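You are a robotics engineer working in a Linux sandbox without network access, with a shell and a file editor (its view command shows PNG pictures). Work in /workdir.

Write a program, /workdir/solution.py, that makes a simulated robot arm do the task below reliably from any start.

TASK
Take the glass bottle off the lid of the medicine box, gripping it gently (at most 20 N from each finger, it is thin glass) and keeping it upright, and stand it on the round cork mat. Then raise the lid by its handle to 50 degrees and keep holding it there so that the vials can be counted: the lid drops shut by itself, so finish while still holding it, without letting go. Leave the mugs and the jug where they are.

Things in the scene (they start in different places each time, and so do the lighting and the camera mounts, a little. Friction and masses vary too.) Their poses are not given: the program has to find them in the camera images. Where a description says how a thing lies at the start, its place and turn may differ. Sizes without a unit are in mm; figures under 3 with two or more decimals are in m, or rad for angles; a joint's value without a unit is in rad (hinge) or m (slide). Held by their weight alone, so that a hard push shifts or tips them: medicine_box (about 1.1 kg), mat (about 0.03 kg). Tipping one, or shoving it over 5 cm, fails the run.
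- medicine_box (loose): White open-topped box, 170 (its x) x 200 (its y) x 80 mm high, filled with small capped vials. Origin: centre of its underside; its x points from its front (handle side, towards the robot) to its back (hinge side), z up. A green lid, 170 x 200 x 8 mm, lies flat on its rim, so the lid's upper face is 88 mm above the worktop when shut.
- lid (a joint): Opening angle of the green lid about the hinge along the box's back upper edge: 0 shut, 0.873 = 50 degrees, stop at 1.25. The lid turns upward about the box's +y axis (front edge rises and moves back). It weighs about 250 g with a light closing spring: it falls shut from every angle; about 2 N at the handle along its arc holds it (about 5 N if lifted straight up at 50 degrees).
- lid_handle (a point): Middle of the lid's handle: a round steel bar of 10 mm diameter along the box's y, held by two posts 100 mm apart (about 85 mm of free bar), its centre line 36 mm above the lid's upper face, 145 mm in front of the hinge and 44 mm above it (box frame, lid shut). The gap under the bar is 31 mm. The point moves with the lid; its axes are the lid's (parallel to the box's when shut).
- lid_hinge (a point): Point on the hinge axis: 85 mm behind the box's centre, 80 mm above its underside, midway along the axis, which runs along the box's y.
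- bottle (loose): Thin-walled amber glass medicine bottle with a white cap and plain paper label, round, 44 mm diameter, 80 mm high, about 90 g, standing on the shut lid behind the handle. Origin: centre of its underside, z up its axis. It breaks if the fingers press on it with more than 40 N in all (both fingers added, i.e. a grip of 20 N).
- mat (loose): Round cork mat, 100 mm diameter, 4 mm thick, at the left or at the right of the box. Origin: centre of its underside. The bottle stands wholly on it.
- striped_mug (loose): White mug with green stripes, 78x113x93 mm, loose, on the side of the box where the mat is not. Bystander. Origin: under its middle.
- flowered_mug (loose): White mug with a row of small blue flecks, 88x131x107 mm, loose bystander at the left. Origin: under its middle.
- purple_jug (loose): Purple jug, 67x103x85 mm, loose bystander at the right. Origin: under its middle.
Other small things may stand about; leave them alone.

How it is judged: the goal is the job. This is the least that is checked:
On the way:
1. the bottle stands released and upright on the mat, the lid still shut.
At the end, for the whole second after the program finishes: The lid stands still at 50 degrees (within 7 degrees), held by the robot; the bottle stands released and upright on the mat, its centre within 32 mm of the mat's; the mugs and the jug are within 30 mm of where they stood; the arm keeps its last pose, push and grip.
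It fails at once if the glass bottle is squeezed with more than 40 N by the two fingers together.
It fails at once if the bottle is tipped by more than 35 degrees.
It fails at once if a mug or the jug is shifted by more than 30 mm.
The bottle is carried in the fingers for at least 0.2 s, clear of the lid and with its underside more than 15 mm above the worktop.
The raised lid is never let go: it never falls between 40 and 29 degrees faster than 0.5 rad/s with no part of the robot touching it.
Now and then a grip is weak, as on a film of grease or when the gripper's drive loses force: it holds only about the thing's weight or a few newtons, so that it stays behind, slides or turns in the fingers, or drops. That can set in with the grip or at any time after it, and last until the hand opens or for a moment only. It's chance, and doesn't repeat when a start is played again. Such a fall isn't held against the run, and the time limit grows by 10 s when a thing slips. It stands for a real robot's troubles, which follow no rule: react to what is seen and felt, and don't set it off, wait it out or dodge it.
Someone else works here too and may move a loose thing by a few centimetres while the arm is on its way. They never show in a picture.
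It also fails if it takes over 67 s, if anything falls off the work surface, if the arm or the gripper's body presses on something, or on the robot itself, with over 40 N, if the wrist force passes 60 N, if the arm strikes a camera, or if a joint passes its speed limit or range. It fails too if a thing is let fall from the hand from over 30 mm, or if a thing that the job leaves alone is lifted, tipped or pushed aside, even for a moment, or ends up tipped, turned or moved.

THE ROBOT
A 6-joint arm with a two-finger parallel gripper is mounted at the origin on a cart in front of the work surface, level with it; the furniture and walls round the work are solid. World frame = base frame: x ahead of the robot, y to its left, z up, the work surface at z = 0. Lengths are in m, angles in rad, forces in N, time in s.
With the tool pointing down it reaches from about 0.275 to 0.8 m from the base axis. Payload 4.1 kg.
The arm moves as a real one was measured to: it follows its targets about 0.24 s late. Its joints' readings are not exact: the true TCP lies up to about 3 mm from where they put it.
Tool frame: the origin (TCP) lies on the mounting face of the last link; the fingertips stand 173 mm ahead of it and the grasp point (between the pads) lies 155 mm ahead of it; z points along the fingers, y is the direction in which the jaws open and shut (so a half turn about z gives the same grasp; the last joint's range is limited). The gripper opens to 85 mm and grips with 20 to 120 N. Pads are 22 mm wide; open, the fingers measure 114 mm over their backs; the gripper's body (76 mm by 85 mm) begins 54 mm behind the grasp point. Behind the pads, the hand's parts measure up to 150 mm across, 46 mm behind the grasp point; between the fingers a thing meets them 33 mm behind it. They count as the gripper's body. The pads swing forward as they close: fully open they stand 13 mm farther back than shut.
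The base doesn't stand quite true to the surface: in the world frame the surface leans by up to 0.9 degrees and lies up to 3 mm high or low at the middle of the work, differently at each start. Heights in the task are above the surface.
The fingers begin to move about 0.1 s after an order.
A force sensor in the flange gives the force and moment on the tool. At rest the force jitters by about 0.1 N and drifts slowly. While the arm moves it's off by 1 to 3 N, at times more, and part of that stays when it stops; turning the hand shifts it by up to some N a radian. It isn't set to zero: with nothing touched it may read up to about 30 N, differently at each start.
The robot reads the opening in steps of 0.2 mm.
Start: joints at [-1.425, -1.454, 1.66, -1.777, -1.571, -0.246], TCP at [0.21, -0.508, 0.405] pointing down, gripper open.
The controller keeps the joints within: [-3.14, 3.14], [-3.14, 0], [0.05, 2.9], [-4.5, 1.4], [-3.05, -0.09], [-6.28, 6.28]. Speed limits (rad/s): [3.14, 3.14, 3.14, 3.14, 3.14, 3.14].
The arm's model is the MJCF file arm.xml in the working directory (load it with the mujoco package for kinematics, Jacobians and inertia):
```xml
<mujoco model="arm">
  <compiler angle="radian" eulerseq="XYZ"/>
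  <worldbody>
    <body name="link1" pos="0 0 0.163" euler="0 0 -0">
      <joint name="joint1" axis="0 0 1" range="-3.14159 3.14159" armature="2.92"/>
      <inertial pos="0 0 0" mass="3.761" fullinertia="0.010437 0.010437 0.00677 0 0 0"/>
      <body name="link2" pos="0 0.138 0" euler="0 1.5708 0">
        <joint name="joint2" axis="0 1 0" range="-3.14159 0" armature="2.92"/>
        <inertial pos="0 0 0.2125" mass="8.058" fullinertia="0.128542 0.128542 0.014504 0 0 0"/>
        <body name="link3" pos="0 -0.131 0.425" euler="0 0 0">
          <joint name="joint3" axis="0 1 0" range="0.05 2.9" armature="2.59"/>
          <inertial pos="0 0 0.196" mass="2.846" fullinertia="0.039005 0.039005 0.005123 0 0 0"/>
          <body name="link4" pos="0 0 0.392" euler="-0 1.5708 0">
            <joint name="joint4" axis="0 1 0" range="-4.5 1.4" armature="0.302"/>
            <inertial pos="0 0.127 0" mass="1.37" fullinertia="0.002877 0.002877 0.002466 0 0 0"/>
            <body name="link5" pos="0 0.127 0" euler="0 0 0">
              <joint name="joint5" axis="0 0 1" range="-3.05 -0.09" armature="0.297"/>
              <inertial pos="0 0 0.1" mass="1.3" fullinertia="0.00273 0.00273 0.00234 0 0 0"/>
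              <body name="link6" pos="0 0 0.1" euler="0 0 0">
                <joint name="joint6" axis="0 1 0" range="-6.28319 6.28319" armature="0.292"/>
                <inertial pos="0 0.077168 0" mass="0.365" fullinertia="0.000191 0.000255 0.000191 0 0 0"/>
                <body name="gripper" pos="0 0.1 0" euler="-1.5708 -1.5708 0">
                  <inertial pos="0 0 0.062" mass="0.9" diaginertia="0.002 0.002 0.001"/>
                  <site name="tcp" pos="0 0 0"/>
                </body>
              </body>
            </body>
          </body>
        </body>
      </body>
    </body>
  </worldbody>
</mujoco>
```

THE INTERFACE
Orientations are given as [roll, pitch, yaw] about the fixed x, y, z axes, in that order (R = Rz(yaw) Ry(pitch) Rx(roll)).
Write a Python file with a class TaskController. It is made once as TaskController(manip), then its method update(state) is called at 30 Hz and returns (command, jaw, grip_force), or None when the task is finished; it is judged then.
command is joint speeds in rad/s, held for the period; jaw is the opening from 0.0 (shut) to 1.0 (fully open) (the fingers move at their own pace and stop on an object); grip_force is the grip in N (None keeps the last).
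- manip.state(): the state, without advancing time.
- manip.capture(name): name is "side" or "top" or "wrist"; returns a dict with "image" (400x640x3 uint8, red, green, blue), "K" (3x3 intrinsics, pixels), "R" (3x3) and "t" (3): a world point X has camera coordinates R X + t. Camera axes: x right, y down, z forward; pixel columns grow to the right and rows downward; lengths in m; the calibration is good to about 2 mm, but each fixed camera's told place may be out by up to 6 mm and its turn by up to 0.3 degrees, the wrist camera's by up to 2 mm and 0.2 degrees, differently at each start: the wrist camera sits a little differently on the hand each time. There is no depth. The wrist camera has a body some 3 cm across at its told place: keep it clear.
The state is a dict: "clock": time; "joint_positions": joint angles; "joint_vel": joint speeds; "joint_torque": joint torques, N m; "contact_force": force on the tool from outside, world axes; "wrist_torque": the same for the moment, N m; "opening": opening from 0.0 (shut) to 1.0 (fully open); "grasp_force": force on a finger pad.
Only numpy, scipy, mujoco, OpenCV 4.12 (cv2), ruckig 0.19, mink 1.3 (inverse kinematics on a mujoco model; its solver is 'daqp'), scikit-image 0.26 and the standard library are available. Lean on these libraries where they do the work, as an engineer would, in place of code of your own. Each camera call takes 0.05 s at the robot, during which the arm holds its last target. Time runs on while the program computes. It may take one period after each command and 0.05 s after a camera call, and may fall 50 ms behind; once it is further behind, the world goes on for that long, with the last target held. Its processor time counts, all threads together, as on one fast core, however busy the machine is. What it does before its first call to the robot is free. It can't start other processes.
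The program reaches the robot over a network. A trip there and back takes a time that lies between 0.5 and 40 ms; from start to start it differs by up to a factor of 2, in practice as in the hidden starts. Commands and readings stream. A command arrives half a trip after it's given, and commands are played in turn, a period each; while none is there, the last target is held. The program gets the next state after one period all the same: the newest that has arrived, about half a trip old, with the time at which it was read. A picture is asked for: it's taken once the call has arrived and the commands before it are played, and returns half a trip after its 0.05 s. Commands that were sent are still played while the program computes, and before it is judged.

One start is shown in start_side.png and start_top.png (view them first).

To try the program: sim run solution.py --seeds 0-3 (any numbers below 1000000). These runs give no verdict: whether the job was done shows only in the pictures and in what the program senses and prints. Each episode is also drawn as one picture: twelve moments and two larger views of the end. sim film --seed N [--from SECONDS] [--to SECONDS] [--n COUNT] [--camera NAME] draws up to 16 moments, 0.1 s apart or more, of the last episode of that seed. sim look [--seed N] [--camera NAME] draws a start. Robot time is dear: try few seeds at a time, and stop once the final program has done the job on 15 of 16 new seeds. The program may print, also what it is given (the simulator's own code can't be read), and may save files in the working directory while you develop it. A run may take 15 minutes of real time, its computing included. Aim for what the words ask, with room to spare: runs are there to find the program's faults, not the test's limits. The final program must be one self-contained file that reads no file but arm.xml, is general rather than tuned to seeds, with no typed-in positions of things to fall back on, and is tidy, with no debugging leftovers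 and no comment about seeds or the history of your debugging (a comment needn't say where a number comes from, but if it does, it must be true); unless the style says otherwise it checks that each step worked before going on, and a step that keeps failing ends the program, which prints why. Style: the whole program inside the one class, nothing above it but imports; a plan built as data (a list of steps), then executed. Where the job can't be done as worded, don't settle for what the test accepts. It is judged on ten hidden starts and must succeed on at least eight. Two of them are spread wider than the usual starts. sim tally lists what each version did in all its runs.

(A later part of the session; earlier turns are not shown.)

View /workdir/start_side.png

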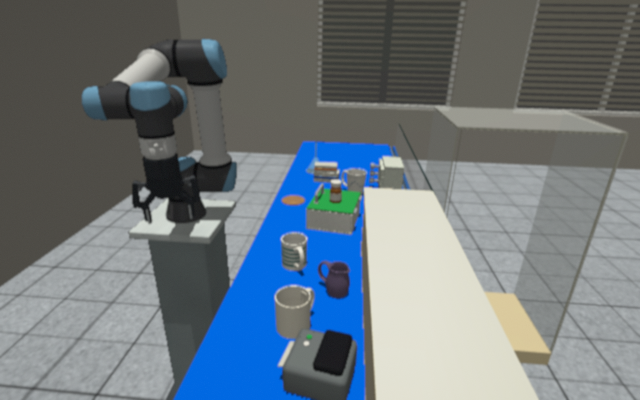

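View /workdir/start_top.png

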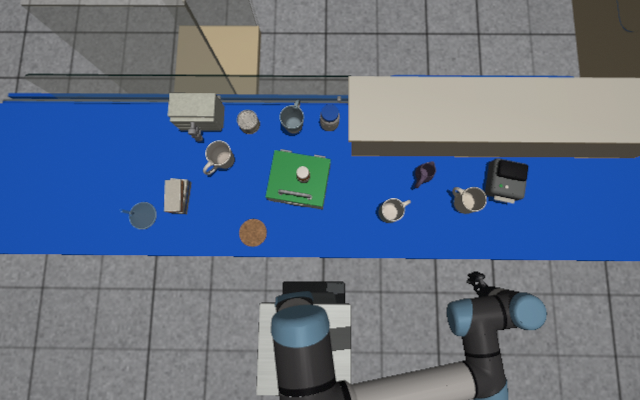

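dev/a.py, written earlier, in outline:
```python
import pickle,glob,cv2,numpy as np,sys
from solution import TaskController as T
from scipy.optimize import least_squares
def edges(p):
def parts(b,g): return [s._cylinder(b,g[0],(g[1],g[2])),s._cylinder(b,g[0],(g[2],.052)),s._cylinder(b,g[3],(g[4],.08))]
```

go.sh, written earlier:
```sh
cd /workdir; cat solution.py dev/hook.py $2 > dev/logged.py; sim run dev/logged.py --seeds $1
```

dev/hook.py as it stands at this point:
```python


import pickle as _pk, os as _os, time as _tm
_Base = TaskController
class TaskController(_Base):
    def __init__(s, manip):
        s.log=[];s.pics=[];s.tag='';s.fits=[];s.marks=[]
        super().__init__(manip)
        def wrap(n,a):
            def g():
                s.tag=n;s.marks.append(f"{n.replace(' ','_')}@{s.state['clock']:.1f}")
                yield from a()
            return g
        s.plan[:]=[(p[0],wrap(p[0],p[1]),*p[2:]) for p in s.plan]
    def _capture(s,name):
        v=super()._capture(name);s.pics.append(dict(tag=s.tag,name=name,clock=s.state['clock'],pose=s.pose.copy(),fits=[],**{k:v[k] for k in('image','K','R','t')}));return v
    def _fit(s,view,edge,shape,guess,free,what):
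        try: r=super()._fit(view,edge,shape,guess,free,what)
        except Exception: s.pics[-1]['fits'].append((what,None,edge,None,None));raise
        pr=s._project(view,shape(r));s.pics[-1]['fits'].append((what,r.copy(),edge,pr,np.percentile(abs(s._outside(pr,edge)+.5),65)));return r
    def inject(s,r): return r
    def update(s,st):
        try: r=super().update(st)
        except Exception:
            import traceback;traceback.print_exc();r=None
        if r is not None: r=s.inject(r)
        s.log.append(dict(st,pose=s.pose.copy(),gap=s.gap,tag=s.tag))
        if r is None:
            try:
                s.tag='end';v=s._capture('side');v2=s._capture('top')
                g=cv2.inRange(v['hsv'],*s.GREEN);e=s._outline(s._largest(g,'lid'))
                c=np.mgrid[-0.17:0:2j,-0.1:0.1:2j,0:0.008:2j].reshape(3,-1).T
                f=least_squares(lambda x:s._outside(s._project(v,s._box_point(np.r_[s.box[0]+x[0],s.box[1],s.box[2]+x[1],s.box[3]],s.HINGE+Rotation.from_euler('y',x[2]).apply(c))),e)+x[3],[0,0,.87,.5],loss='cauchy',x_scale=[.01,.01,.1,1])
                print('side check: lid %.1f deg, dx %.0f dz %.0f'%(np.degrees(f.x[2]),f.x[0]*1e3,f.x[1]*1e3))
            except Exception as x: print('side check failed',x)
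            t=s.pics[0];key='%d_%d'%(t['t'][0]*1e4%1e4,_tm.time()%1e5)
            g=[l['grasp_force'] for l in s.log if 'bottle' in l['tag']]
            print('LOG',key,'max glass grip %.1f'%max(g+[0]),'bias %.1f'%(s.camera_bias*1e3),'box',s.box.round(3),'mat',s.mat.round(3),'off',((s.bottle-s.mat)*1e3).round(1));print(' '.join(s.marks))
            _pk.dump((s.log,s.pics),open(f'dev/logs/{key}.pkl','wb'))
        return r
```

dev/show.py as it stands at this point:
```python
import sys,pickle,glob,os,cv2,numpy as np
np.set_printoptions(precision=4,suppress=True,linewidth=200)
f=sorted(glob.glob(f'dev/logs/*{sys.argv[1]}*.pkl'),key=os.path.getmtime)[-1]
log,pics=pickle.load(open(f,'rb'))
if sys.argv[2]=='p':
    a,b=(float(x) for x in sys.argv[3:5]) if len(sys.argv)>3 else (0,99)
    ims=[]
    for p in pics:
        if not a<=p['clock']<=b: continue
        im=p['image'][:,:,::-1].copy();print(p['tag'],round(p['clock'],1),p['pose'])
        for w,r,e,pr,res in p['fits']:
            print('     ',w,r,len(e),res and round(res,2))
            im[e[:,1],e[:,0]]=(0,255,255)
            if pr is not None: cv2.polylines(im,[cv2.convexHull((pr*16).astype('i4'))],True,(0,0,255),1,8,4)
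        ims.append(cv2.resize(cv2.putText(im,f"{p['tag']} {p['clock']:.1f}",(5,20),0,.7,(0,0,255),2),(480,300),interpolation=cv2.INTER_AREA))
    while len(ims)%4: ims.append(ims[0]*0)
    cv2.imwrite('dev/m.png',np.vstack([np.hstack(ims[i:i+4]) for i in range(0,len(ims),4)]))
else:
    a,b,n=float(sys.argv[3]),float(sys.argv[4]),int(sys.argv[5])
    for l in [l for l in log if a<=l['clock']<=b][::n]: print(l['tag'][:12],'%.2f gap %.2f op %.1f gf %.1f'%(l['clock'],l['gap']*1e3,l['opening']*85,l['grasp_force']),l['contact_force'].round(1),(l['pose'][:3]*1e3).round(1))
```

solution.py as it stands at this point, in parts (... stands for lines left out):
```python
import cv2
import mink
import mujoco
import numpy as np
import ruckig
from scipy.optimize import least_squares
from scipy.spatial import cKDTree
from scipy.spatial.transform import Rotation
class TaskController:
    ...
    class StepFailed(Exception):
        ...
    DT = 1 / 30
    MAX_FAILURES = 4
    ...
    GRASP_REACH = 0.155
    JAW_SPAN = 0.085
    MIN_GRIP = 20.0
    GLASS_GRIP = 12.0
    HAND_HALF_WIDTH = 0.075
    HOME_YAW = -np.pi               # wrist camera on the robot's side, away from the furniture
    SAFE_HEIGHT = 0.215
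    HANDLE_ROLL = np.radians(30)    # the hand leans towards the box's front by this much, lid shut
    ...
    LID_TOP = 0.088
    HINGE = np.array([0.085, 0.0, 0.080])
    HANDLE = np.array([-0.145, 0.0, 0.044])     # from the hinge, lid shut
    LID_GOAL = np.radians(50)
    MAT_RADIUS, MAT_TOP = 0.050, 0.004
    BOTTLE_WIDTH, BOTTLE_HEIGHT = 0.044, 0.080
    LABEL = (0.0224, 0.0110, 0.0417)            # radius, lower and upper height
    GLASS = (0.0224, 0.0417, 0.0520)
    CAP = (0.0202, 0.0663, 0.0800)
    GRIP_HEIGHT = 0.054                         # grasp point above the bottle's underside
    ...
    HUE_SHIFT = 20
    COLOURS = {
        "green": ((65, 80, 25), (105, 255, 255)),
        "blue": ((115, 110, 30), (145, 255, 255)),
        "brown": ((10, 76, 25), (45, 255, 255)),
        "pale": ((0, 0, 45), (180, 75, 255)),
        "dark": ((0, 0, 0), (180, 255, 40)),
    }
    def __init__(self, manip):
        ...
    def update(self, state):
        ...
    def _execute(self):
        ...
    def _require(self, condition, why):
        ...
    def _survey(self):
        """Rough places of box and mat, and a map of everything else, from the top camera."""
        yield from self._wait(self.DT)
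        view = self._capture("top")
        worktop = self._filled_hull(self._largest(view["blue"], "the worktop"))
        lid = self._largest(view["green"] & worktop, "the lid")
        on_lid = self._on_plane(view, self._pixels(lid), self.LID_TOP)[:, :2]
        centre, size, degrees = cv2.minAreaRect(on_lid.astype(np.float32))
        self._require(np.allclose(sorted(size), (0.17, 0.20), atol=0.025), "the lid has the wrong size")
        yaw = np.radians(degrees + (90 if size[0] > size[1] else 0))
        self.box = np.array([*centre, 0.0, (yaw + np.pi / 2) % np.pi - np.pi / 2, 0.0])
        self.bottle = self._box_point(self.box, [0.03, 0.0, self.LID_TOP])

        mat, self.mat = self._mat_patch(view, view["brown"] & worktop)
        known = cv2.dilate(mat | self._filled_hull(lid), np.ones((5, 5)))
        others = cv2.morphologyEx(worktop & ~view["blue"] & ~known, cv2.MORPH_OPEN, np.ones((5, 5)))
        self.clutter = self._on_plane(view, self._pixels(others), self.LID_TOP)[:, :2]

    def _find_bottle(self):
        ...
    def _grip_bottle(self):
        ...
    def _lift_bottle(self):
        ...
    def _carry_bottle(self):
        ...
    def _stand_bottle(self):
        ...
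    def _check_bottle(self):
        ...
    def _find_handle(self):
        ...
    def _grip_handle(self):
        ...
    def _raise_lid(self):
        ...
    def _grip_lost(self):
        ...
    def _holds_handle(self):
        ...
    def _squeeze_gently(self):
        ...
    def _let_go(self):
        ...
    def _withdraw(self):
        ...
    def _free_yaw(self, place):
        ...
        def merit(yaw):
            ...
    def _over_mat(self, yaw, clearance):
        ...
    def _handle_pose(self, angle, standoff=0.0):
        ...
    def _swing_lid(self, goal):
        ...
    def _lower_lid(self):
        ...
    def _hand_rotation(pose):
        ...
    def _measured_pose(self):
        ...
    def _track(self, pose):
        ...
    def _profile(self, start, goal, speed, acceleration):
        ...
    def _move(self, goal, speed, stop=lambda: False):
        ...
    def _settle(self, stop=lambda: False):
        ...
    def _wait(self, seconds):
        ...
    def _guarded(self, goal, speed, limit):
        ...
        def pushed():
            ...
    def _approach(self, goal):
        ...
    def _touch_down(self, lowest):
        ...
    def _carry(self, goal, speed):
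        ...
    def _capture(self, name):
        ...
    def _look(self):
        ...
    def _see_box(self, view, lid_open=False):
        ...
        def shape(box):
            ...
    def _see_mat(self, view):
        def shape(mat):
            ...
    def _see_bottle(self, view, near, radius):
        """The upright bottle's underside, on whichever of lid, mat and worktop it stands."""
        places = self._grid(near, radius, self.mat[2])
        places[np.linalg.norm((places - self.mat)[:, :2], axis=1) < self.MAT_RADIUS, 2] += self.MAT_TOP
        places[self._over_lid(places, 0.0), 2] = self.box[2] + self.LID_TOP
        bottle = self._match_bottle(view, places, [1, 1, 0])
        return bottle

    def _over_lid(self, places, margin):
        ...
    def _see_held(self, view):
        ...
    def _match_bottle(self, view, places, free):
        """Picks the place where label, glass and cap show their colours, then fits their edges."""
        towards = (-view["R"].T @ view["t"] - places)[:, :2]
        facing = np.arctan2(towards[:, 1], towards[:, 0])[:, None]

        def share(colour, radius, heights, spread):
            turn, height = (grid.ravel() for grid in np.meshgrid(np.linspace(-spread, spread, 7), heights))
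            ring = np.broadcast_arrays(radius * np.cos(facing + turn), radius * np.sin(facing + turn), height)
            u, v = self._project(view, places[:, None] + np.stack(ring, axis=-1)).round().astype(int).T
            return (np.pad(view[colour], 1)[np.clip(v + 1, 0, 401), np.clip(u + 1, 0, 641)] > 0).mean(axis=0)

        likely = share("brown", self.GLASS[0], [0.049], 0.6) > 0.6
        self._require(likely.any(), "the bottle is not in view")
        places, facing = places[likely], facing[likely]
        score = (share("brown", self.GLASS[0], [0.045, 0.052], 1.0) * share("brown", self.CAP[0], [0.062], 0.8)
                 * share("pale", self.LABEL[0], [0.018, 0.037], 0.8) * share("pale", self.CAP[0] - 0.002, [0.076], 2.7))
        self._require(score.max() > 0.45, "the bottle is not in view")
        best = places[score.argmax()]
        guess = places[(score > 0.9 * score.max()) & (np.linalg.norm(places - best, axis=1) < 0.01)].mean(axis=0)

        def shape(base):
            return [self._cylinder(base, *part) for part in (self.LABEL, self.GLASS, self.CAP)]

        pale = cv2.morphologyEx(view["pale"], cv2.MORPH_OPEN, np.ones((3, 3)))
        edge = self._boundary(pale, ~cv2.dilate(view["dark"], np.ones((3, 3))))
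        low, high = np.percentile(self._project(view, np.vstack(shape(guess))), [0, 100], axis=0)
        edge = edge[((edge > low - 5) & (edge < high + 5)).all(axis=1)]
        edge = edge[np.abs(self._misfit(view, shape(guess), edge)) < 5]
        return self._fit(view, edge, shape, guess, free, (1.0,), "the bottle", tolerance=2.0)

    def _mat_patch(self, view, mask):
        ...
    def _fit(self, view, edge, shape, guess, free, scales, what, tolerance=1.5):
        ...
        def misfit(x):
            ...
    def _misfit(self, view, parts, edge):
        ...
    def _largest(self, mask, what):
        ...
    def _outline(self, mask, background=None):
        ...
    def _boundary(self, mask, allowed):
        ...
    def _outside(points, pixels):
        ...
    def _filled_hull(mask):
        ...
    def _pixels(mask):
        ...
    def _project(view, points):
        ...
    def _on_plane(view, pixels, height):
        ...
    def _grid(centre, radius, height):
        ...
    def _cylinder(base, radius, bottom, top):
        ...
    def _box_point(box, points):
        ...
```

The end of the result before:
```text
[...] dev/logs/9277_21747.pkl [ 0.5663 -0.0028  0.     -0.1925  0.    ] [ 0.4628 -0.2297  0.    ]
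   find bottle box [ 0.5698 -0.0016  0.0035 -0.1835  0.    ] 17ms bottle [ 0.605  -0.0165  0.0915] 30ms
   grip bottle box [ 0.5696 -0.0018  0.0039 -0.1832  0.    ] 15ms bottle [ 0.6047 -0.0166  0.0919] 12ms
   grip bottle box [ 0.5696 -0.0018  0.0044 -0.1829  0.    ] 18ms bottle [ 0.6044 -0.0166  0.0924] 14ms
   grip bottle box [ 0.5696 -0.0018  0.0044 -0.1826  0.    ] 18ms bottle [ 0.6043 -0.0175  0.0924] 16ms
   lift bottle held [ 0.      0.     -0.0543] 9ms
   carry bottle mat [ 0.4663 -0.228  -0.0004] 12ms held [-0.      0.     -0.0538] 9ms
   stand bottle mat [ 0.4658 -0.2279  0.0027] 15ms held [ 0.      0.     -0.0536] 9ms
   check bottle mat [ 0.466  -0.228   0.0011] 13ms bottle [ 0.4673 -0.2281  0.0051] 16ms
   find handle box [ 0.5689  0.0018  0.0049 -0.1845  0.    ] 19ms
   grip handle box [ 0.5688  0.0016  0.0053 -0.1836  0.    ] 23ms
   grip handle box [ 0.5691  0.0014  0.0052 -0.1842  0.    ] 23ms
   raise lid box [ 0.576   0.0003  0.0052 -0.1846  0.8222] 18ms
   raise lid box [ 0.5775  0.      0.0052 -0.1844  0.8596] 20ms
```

```bash
cd /workdir; cat > dev/a.py <<'E'
import pickle,glob,cv2,numpy as np,sys
sys.path.insert(0,'.')
from solution import TaskController as T
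class M:
    def capture(s,n): return {k:s.p[k] for k in('image','K','R','t')}
s=T.__new__(T);s.manip=M();s.camera_bias=0
log,pics=pickle.load(open(glob.glob(f'dev/logs/9564*')[0],'rb'));r=[]
for p in pics[1:3]:
    s.manip.p=p;s.pose=p['pose'];v=s._capture('wrist')
    m=np.dstack([v['pale'],v['pale']|v['green'],v['pale']|v['brown']])
    r.append(cv2.resize(np.hstack([p['image'][140:320,220:400,::-1],m[140:320,220:400]]),None,fx=4,fy=4,interpolation=0))
print(cv2.cvtColor(pics[1]['image'],cv2.COLOR_RGB2HSV)[170:215:2,300])
cv2.imwrite('dev/m.png',np.vstack(r))
E
python dev/a.py
```

View /workdir/dev/m.png

```text
[[ 26  12 144]
 [ 27  16 143]
 [ 30  14 143]
 [ 23  14 144]
 [ 26  14 143]
 [ 30  14 145]
 [ 30  13 142]
 [ 26  14 143]
 [ 27  18 145]
 [ 23  16 144]
 [ 26  12 145]
 [ 23  16 142]
 [ 33  16 142]
 [ 23  16 141]
 [ 34  14 143]
 [ 30  11 142]
 [ 26  13 140]
 [ 26  13 142]
 [ 34  14 142]
 [ 30  14 144]
 [ 23  16 143]
 [ 30  14 143]
 [ 30  13 141]]
```

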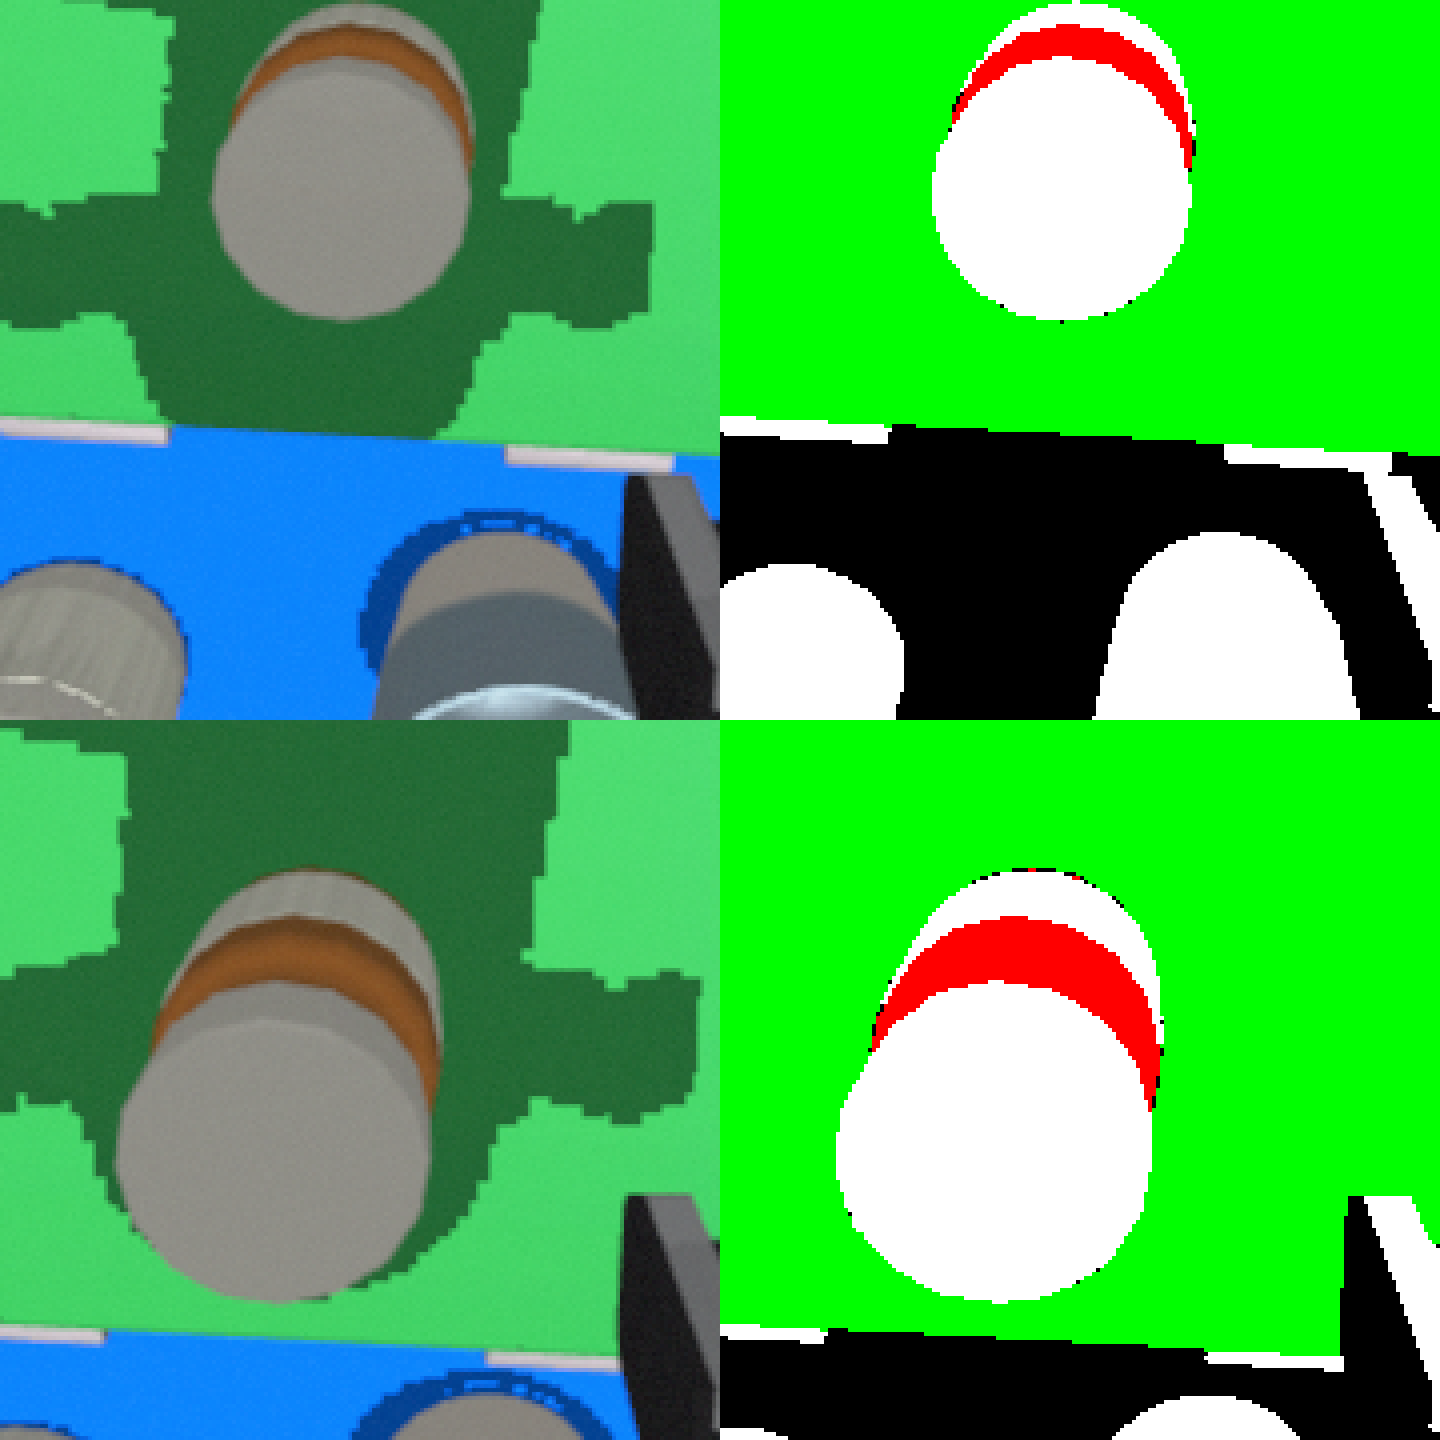

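```bash
cd /workdir; python - <<'E'
s=open('solution.py').read()
s=s.replace('''        score = (share("brown", self.GLASS[0], [0.045, 0.052], 1.0) * share("brown", self.CAP[0], [0.062], 0.8)
                 * share("pale", self.LABEL[0], [0.018, 0.037], 0.8) * share("pale", self.CAP[0] - 0.002, [0.076], 2.7))
''','''        score = (share("brown", self.GLASS[0], [0.046, 0.051, 0.056], 0.9)
                 * share("pale", self.LABEL[0], [0.020, 0.028, 0.036], 0.8)
                 * share("pale", self.CAP[0] - 0.002, [0.070, 0.078], 2.7))
''')
s=s.replace('''        places = self._grid(near, radius, self.mat[2])
''','''        if self._over_lid(self.pose[None, :3], 0.01)[0]:
            self.box = self._see_box(view)
        places = self._grid(near, radius, self.mat[2])
''')
s=s.replace('''        bottle = self._match_bottle(view, places, [1, 1, 0])
        return bottle
''','''        return self._match_bottle(view, places, [1, 1, 0])
''')
s=s.replace("[0.03, 0.0, self.LID_TOP]","[0.0, 0.0, self.LID_TOP]")
open('solution.py','w').write(s)
open('dev/hook.py','w').write('''

import pickle as _pk, os as _os, time as _tm
_Base = TaskController
class TaskController(_Base):
    def __init__(s, manip):
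        s.log=[];s.pics=[];s.tag='';s.marks=[];s.boxes=[]
        super().__init__(manip)
        def wrap(n,a):
            def g():
                s.tag=n;s.marks.append(f"{n.replace(' ','_')}@{s.state['clock']:.1f}")
                yield from a()
            return g
        s.plan[:]=[(p[0],wrap(p[0],p[1]),*p[2:]) for p in s.plan]
    def _capture(s,name):
        v=super()._capture(name);s.pics.append(dict(tag=s.tag,name=name,clock=s.state['clock'],pose=s.pose.copy(),fits=[],**{k:v[k] for k in('image','K','R','t')}));return v
    def _fit(s,view,edge,shape,guess,free,scales,what,**k):
        try: r=super()._fit(view,edge,shape,guess,free,scales,what,**k)
        except Exception: s.pics[-1]['fits'].append((what,None,edge,[],None));raise
        if what=='the lid': s.boxes.append((s.tag,r.copy()))
        s.pics[-1]['fits'].append((what,r.copy(),edge,[s._project(view,q) for q in shape(r)],np.percentile(abs(s._misfit(view,shape(r),edge)),60)));return r
    def inject(s,r): return r
    def update(s,st):
        try: r=super().update(st)
        except Exception:
            import traceback;traceback.print_exc();r=None
        if r is not None: r=s.inject(r)
        s.log.append(dict(st,pose=s.pose.copy(),gap=s.gap,tag=s.tag))
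        if r is None:
            try:
                s.tag='end';v=s._capture('side');v2=s._capture('top')
                e=s._outline(s._largest(v['green'],'lid'))
                c=np.mgrid[-0.17:0:2j,-0.1:0.1:2j,0:0.008:2j].reshape(3,-1).T
                f=least_squares(lambda x:s._outside(s._project(v,s._box_point(np.r_[s.box[0]+x[0],s.box[1],s.box[2]+x[1],s.box[3]],s.HINGE+Rotation.from_euler('y',x[2]).apply(c))),e)+x[3],[0,0,.87,.5],loss='cauchy',x_scale=[.01,.01,.1,1])
                b=[b for t,b in s.boxes if t=='grip handle']
                print('side check: lid %.1f deg'%np.degrees(f.x[2]),'box shift',((s.boxes[-1][1]-b[-1])[:2]*1e3).round(1) if b else None)
            except Exception as x: print('side check failed',x)
            t=s.pics[0];key='%d_%d'%(t['t'][0]*1e4%1e4,_tm.time()%1e5)
            g=[l['grasp_force'] for l in s.log if 'bottle' in l['tag']]
            print('LOG',key,'max glass grip %.1f'%max(g+[0]),'bias %.1f'%(s.camera_bias*1e3),'box',s.box.round(3),'mat',s.mat.round(3),'off',((s.bottle-s.mat)*1e3).round(1))
            if len(s.marks)>len(s.plan): print(' '.join(s.marks))
            _pk.dump((s.log,s.pics),open(f'dev/logs/{key}.pkl','wb'))
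        return r
''')
t=open('dev/show.py').read()
t=t.replace("im[e[:,1],e[:,0]]","im[e[:,1].astype(int),e[:,0].astype(int)]").replace("if pr is not None: cv2.polylines(im,[cv2.convexHull((pr*16)","for q in pr: cv2.polylines(im,[cv2.convexHull((q*16)")
open('dev/show.py','w').write(t)
E
OMP_NUM_THREADS=1 python dev/off.py | grep '!!'; sh dev/go.sh 1,4,5,7,8,9
```

```text
   find bottle !! the lid does not look as expected box None 19ms bottle [0.3915 0.2369 0.003 ] 35ms
   find bottle !! the lid does not look as expected box None 19ms bottle [0.3916 0.2369 0.003 ] 39ms
   find bottle !! the lid does not look as expected box None 19ms bottle [0.3917 0.2369 0.003 ] 38ms
   find bottle !! the lid does not look as expected box None 21ms bottle [0.3917 0.2369 0.003 ] 41ms
seed 1: ran (31.22 s)
  peaks (forces smoothed over 0.04 s; joint_speed as a share of its limit): {'wrist_N': 11.91, 'joint_speed': 0.63}
  printed:
    Done: bottle on the mat, lid held at 50.9 degrees.
    side check: lid 51.2 deg box shift [-0.8  0.4]
    LOG 9546_22051 max glass grip 12.4 bias -2.5 box [0.499 0.178 0.001 0.572 0.888] mat [ 0.375 -0.276 -0.001] off [ 2.5 -0.3  4. ]
seed 4: ran (29.32 s)
  peaks (forces smoothed over 0.04 s; joint_speed as a share of its limit): {'wrist_N': 7.62, 'joint_speed': 0.61}
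  printed:
    Done: bottle on the mat, lid held at 50.7 degrees.
    side check: lid 52.0 deg box shift [-0.2  0.8]
    LOG 9577_22051 max glass grip 11.3 bias -1.3 box [ 0.575 -0.063  0.002 -0.376  0.884] mat [ 0.528  0.292 -0.003] off [ 2.2 -1.3  4. ]
seed 5: ran (29.25 s)
  peaks (forces smoothed over 0.04 s; joint_speed as a share of its limit): {'wrist_N': 11.94, 'joint_speed': 0.65}
  printed:
    Done: bottle on the mat, lid held at 50.2 degrees.
    side check: lid 50.5 deg box shift [0.7 0.6]
    LOG 9570_22049 max glass grip 12.4 bias -0.8 box [ 0.529 -0.     0.     0.034  0.876] mat [ 0.392  0.237 -0.001] off [ 1.3 -0.6  4. ]
seed 7: ran (28.79 s)
  peaks (forces smoothed over 0.04 s; joint_speed as a share of its limit): {'wrist_N': 11.61, 'joint_speed': 0.63}
  printed:
    Done: bottle on the mat, lid held at 49.8 degrees.
    side check: lid 49.7 deg box shift [2.1 0.1]
    LOG 9332_22051 max glass grip 12.2 bias -1.7 box [ 0.618  0.061  0.006 -0.184  0.87 ] mat [0.422 0.177 0.001] off [ 2.4 -0.7  4. ]
seed 8: ran (30.57 s)
  peaks (forces smoothed over 0.04 s; joint_speed as a share of its limit): {'wrist_N': 10.96, 'joint_speed': 0.63}; upsets: ['mat was moved 16 mm at 11.8 s']
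  printed:
    Done: bottle on the mat, lid held at 50.2 degrees.
    side check failed lid is not in view
    LOG 9537_22092 max glass grip 11.9 bias -1.8 box [0.597 0.059 0.001 0.276 0.876] mat [ 0.393 -0.387 -0.001] off [1.8 0.2 4. ]
seed 9: ran (29.34 s)
  peaks (forces smoothed over 0.04 s; joint_speed as a share of its limit): {'wrist_N': 6.51, 'joint_speed': 0.64}; upsets: ['mat was moved 22 mm at 11.4 s']
  printed:
    12.1 s: 'carry bottle' failed: the bottle does not look as expected
    12.1 s: 'carry bottle' failed: the bottle does not look as expected
    Done: bottle on the mat, lid held at 50.4 degrees.
    side check failed lid is not in view
    LOG 9609_22093 max glass grip 11.8 bias -0.6 box [ 0.63  -0.034 -0.001  0.434  0.88 ] mat [ 0.53  -0.418 -0.003] off [1.4 0.5 4. ]
    survey@0.0 find_bottle@0.0 grip_bottle@2.8 lift_bottle@8.0 carry_bottle@8.8 carry_bottle@12.1 carry_bottle@12.1 stand_bottle@12.1 check_bottle@15.9 find_handle@17.2 grip_handle@20.1 raise_lid@24.1
seed 1 drawn, picture: /workdir/pics/film_15_1.png
seed 4 drawn, picture: /workdir/pics/film_15_4.png
seed 5 drawn, picture: /workdir/pics/film_15_5.png
seed 7 drawn, picture: /workdir/pics/film_15_7.png
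seed 8 drawn, picture: /workdir/pics/film_15_8.png
seed 9 drawn, picture: /workdir/pics/film_15_9.png
6 run
```

```bash
cd /workdir; python dev/show.py 9609 p
```

View /workdir/dev/m.png

View /workdir/pics/film_15_9.png

```text
survey 0.0 [ 0.21   -0.5083  0.2497 -1.179  -0.    ]
find bottle 2.8 [ 0.6333 -0.0329  0.235  -3.1416  0.    ]
      the lid [ 0.6312 -0.0354 -0.001   0.4359  0.    ] 1023 0.25
      the bottle [ 0.6816 -0.0456  0.087 ] 358 0.52
grip bottle 4.6 [ 0.6816 -0.0456  0.192  -3.4907  0.    ]
      the lid [ 0.6306 -0.0364 -0.0008  0.4364  0.    ] 1093 0.27
      the bottle [ 0.6812 -0.0466  0.0872] 510 0.56
grip bottle 6.1 [ 0.6812 -0.0466  0.1412 -3.4907 -0.    ]
      the lid [ 0.6304 -0.0364 -0.0008  0.4343  0.    ] 898 0.26
      the bottle [ 0.6811 -0.0468  0.0872] 609 0.6
grip bottle 8.0 [ 0.6812 -0.0466  0.1412 -3.4907 -0.    ]
      the bottle [ 0.681  -0.0471  0.0872] 818 0.84
lift bottle 8.8 [ 0.6812 -0.0466  0.1532 -3.4907 -0.    ]
      the bottle [ 0.6811 -0.0465  0.0987] 742 0.85
carry bottle 12.1 [ 0.5509 -0.4054  0.2024 -2.7925  0.    ]
      the bottle None 614 None
carry bottle 12.1 [ 0.5509 -0.4054  0.2024 -2.7925  0.    ]
      the bottle None 638 None
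carry bottle 12.1 [ 0.5509 -0.4054  0.2024 -2.7925  0.    ]
      the bottle [ 0.5508 -0.4052  0.1526] 631 2.01
      the mat [ 0.5294 -0.4194  0.    ] 356 0.73
      the mat [ 0.53   -0.4192 -0.0039] 356 0.27
stand bottle 14.7 [ 0.53   -0.4191  0.0618 -2.4435  0.    ]
      the bottle [ 0.5299 -0.4191  0.0077] 926 0.79
      the mat [ 0.5303 -0.4172 -0.0039] 328 1.07
      the mat [ 0.5299 -0.4179  0.0002] 328 0.36
check bottle 17.2 [ 0.5301 -0.419   0.1361 -2.4435  0.    ]
      the mat [ 0.5295 -0.4178  0.0002] 357 0.62
      the mat [ 0.5301 -0.4177 -0.0026] 357 0.34
      the bottle [ 0.5315 -0.4172  0.0014] 493 1.83
find handle 20.1 [ 0.5306 -0.0826  0.2098 -1.1365  0.5236]
      the lid [ 0.6301 -0.0337 -0.0016  0.4358  0.    ] 717 0.42
grip handle 21.8 [ 0.5599 -0.0664  0.1527 -1.135   0.5236]
      the lid [ 0.63   -0.0338 -0.0011  0.4344  0.    ] 749 0.44
grip handle 23.0 [ 0.5756 -0.0591  0.1229 -1.1364  0.5236]
      the lid [ 0.63   -0.0339 -0.0012  0.434   0.    ] 935 0.43
raise lid 27.6 [ 0.6531 -0.0232  0.2182 -1.1364 -0.3491]
      the lid [ 0.6291 -0.0336 -0.0011  0.4361  0.8799] 854 0.32
end 27.9 [ 0.6531 -0.0232  0.2182 -1.1364 -0.3491]
end 27.9 [ 0.6531 -0.0232  0.2182 -1.1364 -0.3491]
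```

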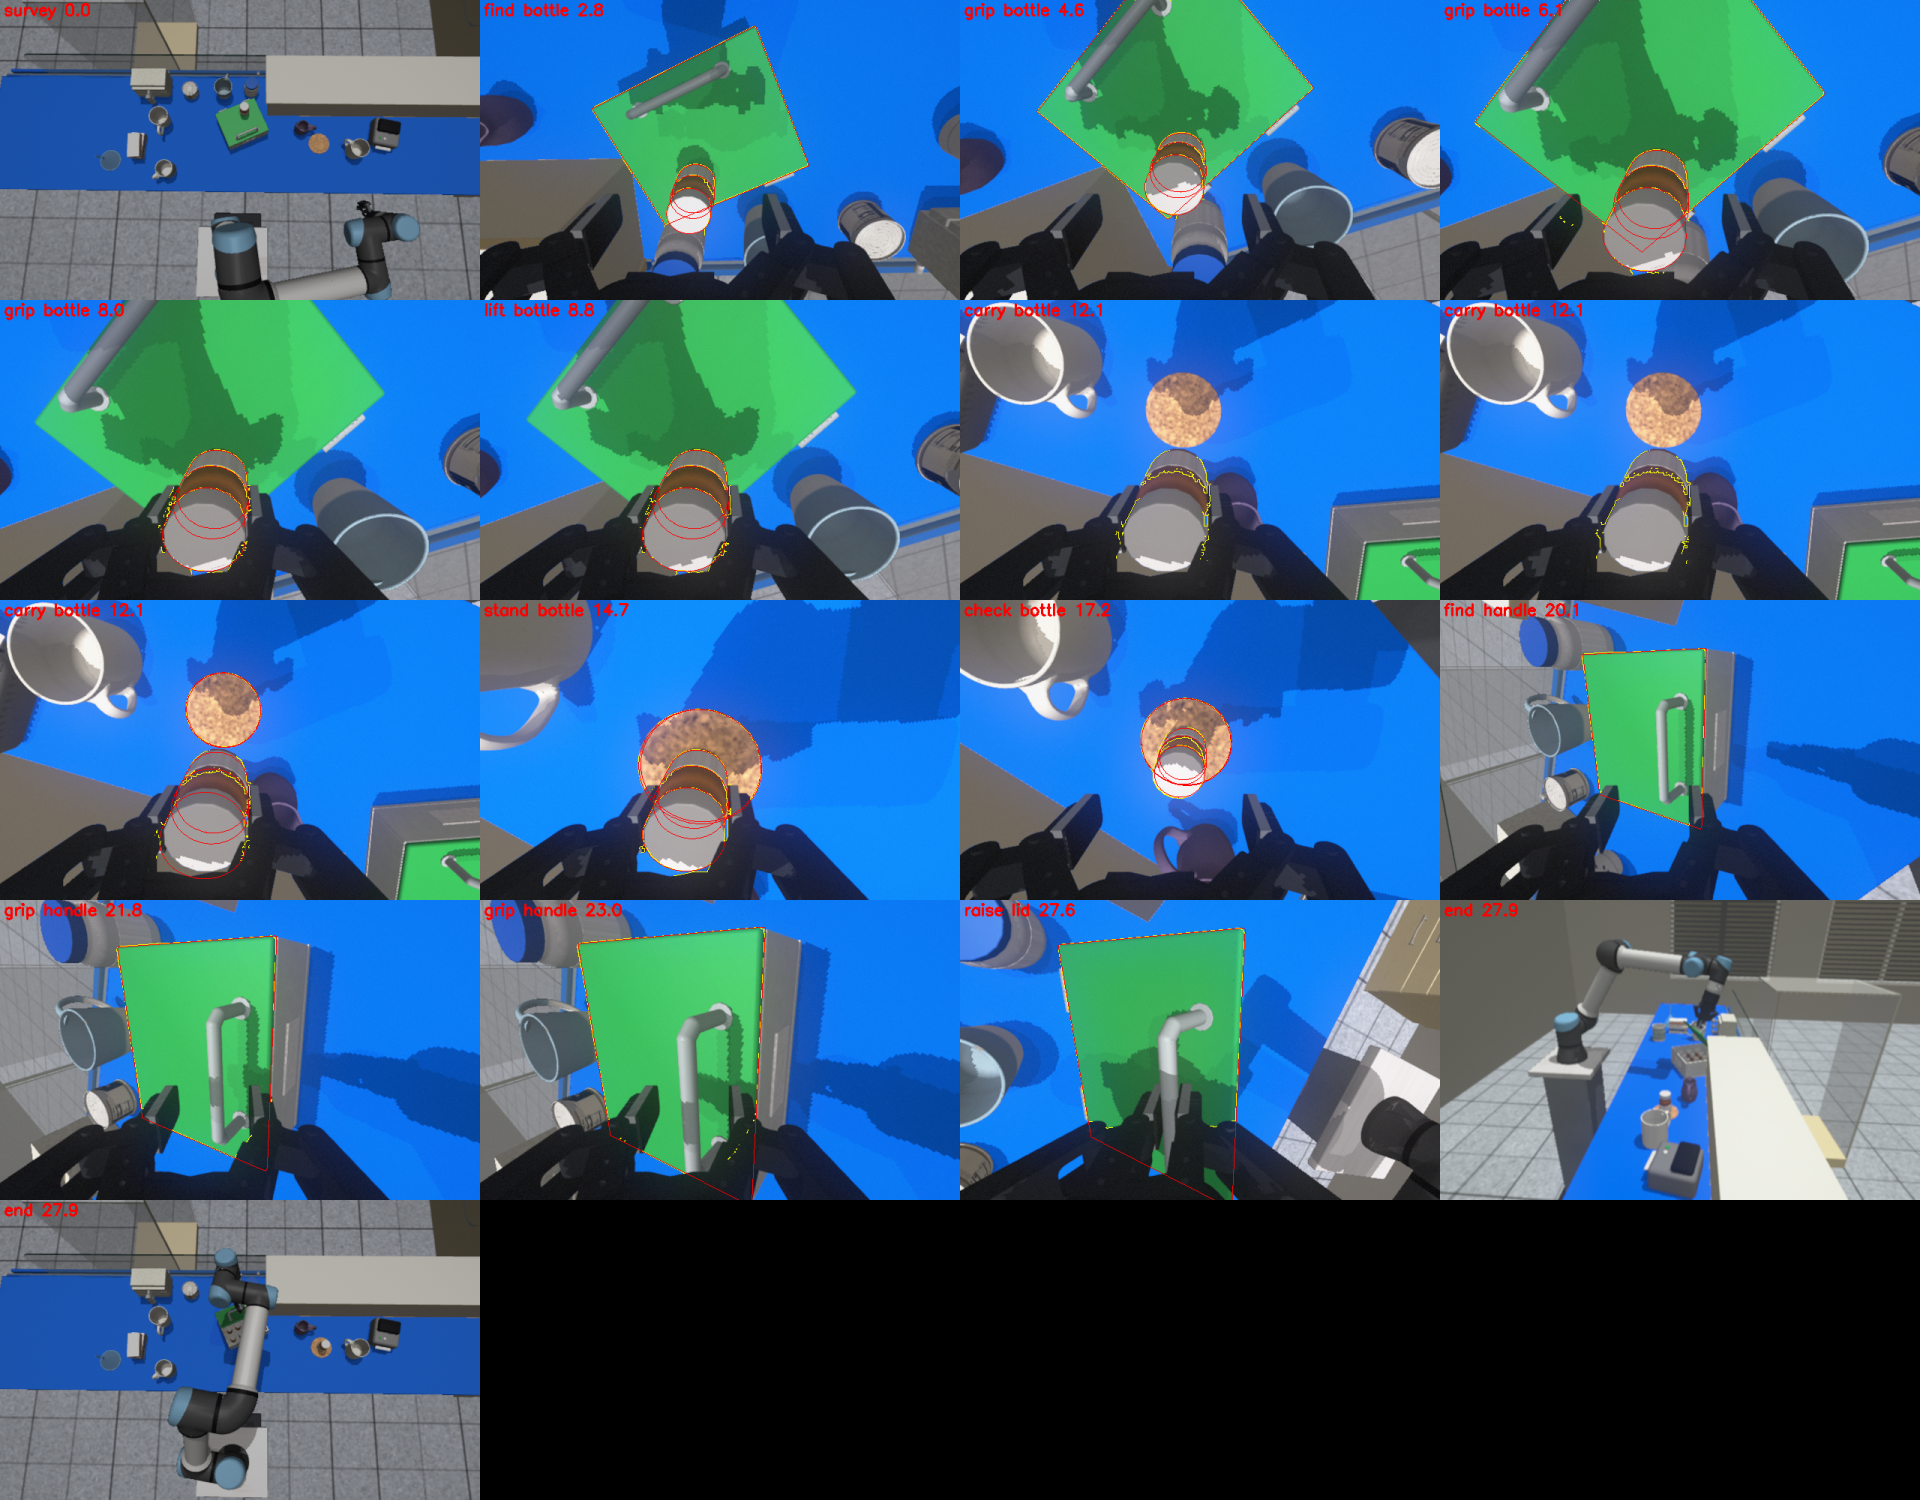

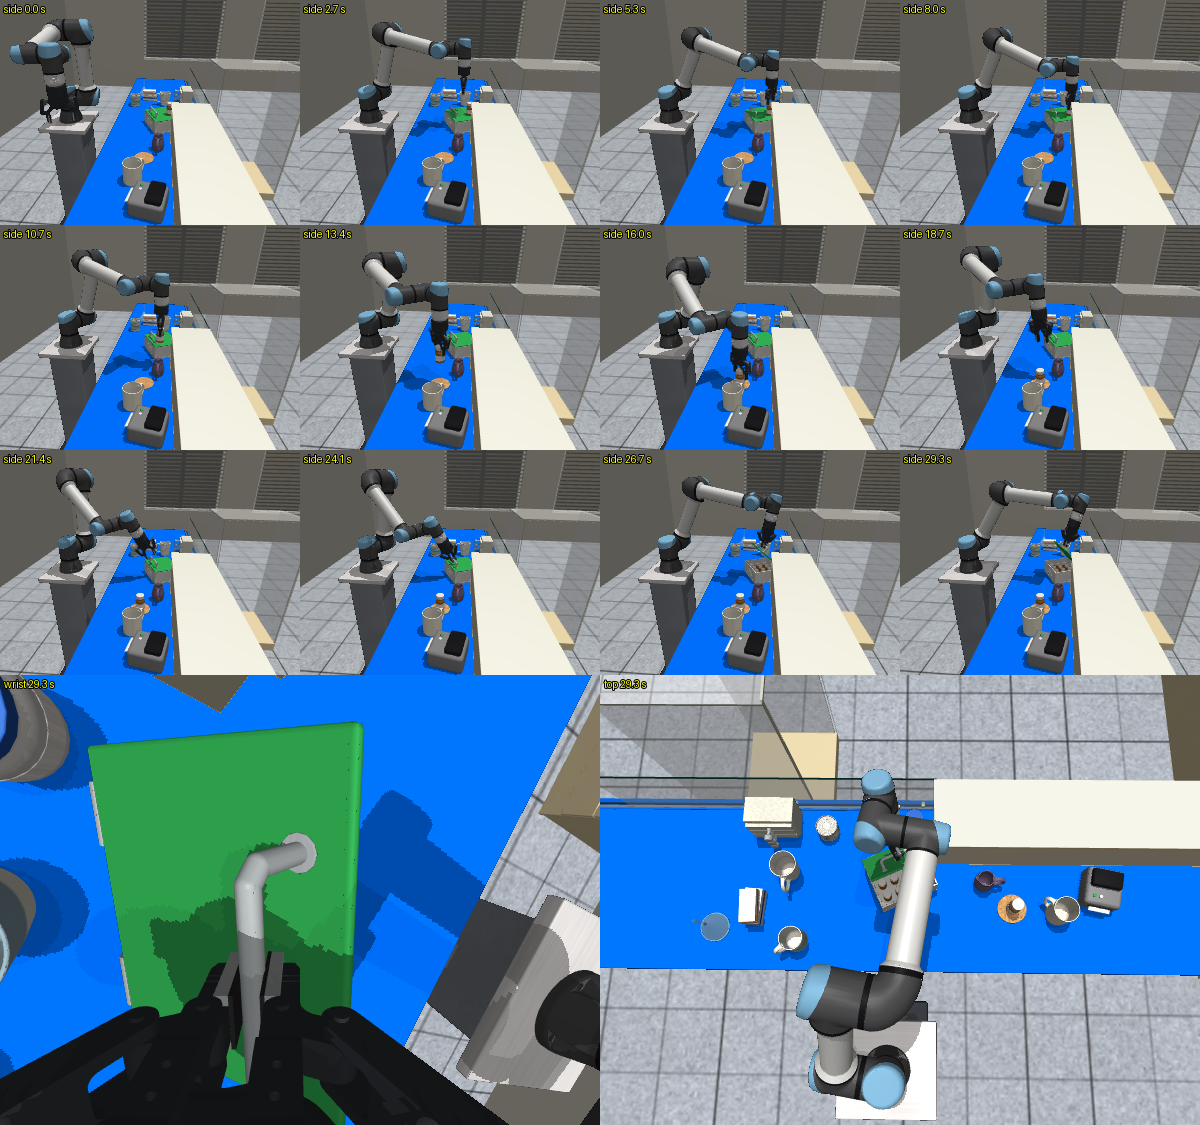

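```bash
cd /workdir; cat > dev/a.py <<'E'
import pickle,glob,cv2,numpy as np,sys,os
sys.path.insert(0,'.')
from solution import TaskController as T
np.set_printoptions(precision=2,suppress=True,linewidth=200)
s=T.__new__(T);A={}
for f in sorted(glob.glob('dev/logs/*'),key=os.path.getmtime)[7:]:
    log,pics=pickle.load(open(f,'rb'))
    for p in pics:
        eye=-p['R'].T@p['t']
        for w,x,*_ in p['fits']:
            if x is None: continue
            def samp(n,r,hs,sp):
                fa=np.arctan2(*(eye-x[:3])[1::-1]);P=np.array([x[:3]+[r*np.cos(fa+a),r*np.sin(fa+a),h] for a in np.linspace(-sp,sp,15) for h in hs])
                u,v=s._project(p,P).round().astype(int).T;ok=(u>=0)&(u<640)&(v>=0)&(v<400)
                A.setdefault(n,[]).append(np.median(p['image'][v[ok],u[ok]],axis=0))
            if w=='the bottle': samp('bandlow',.0224,[.045],.8);samp('band',.0224,[.054],.8);samp('label',.0224,[.028],.8);samp('cap',.015,[.078],3)
            if w=='the mat': samp('cork',.045,[.004],1.5);samp('table',.056,[0],1.2)
for n,c in A.items():
    c=np.array(c);R,G,B=c.T;print(n)
    for k,f in dict(warm=(2*R-G-B)/(2*R),rg=(R-G)/R,mix=(R-.75*G-.25*B)/R,blue=(B-R)/B,V=c.max(1)).items(): print('   ',k,np.percentile(f,[0,5,50,95,100]),c[f.argmin()],c[f.argmax()])
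E
python dev/a.py
```

```text
bandlow
    warm [0.16 0.24 0.48 0.55 0.55] [76. 74. 53.] [94. 57. 27.]
    rg [0.03 0.18 0.34 0.4  0.41] [76. 74. 53.] [96. 57. 30.]
    mix [0.1  0.23 0.41 0.47 0.48] [76. 74. 53.] [94. 56. 28.]
    blue [-2.48 -2.28 -1.56 -0.53 -0.18] [94. 57. 27.] [87. 64. 74.]
    V [ 73.    74.7   87.5   97.65 105.  ] [73. 46. 24.] [105.  64.  33.]
band
    warm [0.27 0.36 0.53 0.6  0.6 ] [91. 77. 55.] [131.  72.  32.]
    rg [0.15 0.27 0.38 0.44 0.45] [91. 77. 55.] [131.  72.  32.]
    mix [0.21 0.3  0.46 0.52 0.53] [91. 77. 55.] [131.  72.  32.]
    blue [-3.12 -3.   -2.07 -0.76 -0.4 ] [132.  74.  32.] [108.  79.  77.]
    V [ 91.    97.35 113.   132.   144.  ] [91. 77. 55.] [144.  81.  38.]
label
    warm [-0.01  0.01  0.07  0.1   0.11] [107. 113. 104.] [114. 105.  99.]
    rg [-0.06 -0.01  0.05  0.08  0.08] [107. 113. 104.] [111. 102.  98.]
    mix [-0.04  0.01  0.06  0.09  0.09] [107. 113. 104.] [114. 105.  99.]
    blue [-0.15 -0.14 -0.09 -0.02  0.05] [114. 105.  99.] [124. 119. 131.]
    V [ 98.   107.   115.   134.65 137.  ] [98. 91. 87.] [137. 131. 125.]
cap
    warm [0.   0.01 0.04 0.1  0.1 ] [247. 248. 245.] [164. 154. 140.]
    rg [-0.    0.    0.03  0.06  0.07] [247. 248. 245.] [211. 197. 194.]
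    mix [-0.    0.01  0.03  0.08  0.08] [247. 248. 245.] [164. 154. 140.]
    blue [-0.17 -0.17 -0.05 -0.01  0.  ] [164. 154. 140.] [235. 234. 235.]
    V [128.   130.35 165.5  240.2  248.  ] [128. 124. 125.] [247. 248. 245.]
cork
    warm [0.26 0.26 0.36 0.39 0.4 ] [167. 128. 120.] [191. 140.  91.]
    rg [0.23 0.23 0.26 0.28 0.28] [172. 132. 114.] [216. 155. 115.]
    mix [0.25 0.25 0.31 0.33 0.33] [163. 125. 117.] [191. 140.  91.]
    blue [-1.1  -1.08 -0.87 -0.39 -0.39] [191. 140.  91.] [167. 128. 120.]
    V [117.  126.  167.  207.5 216. ] [117.  89.  62.] [216. 155. 115.]
table
    warm [-34.12 -30.96 -11.38  -1.69  -1.35] [  4.  87. 194.] [ 53.  86. 163.]
    rg [-20.75 -18.69  -7.    -0.84  -0.62] [  4.  87. 194.] [ 53.  86. 163.]
    mix [-27.44 -24.82  -9.19  -1.27  -0.99] [  4.  87. 194.] [ 53.  86. 163.]
    blue [0.67 0.72 0.94 0.98 0.98] [ 53.  86. 163.] [  4.  87. 194.]
    V [154.   155.75 202.5  243.75 252.  ] [  4.  67. 154.] [ 31. 147. 252.]
```

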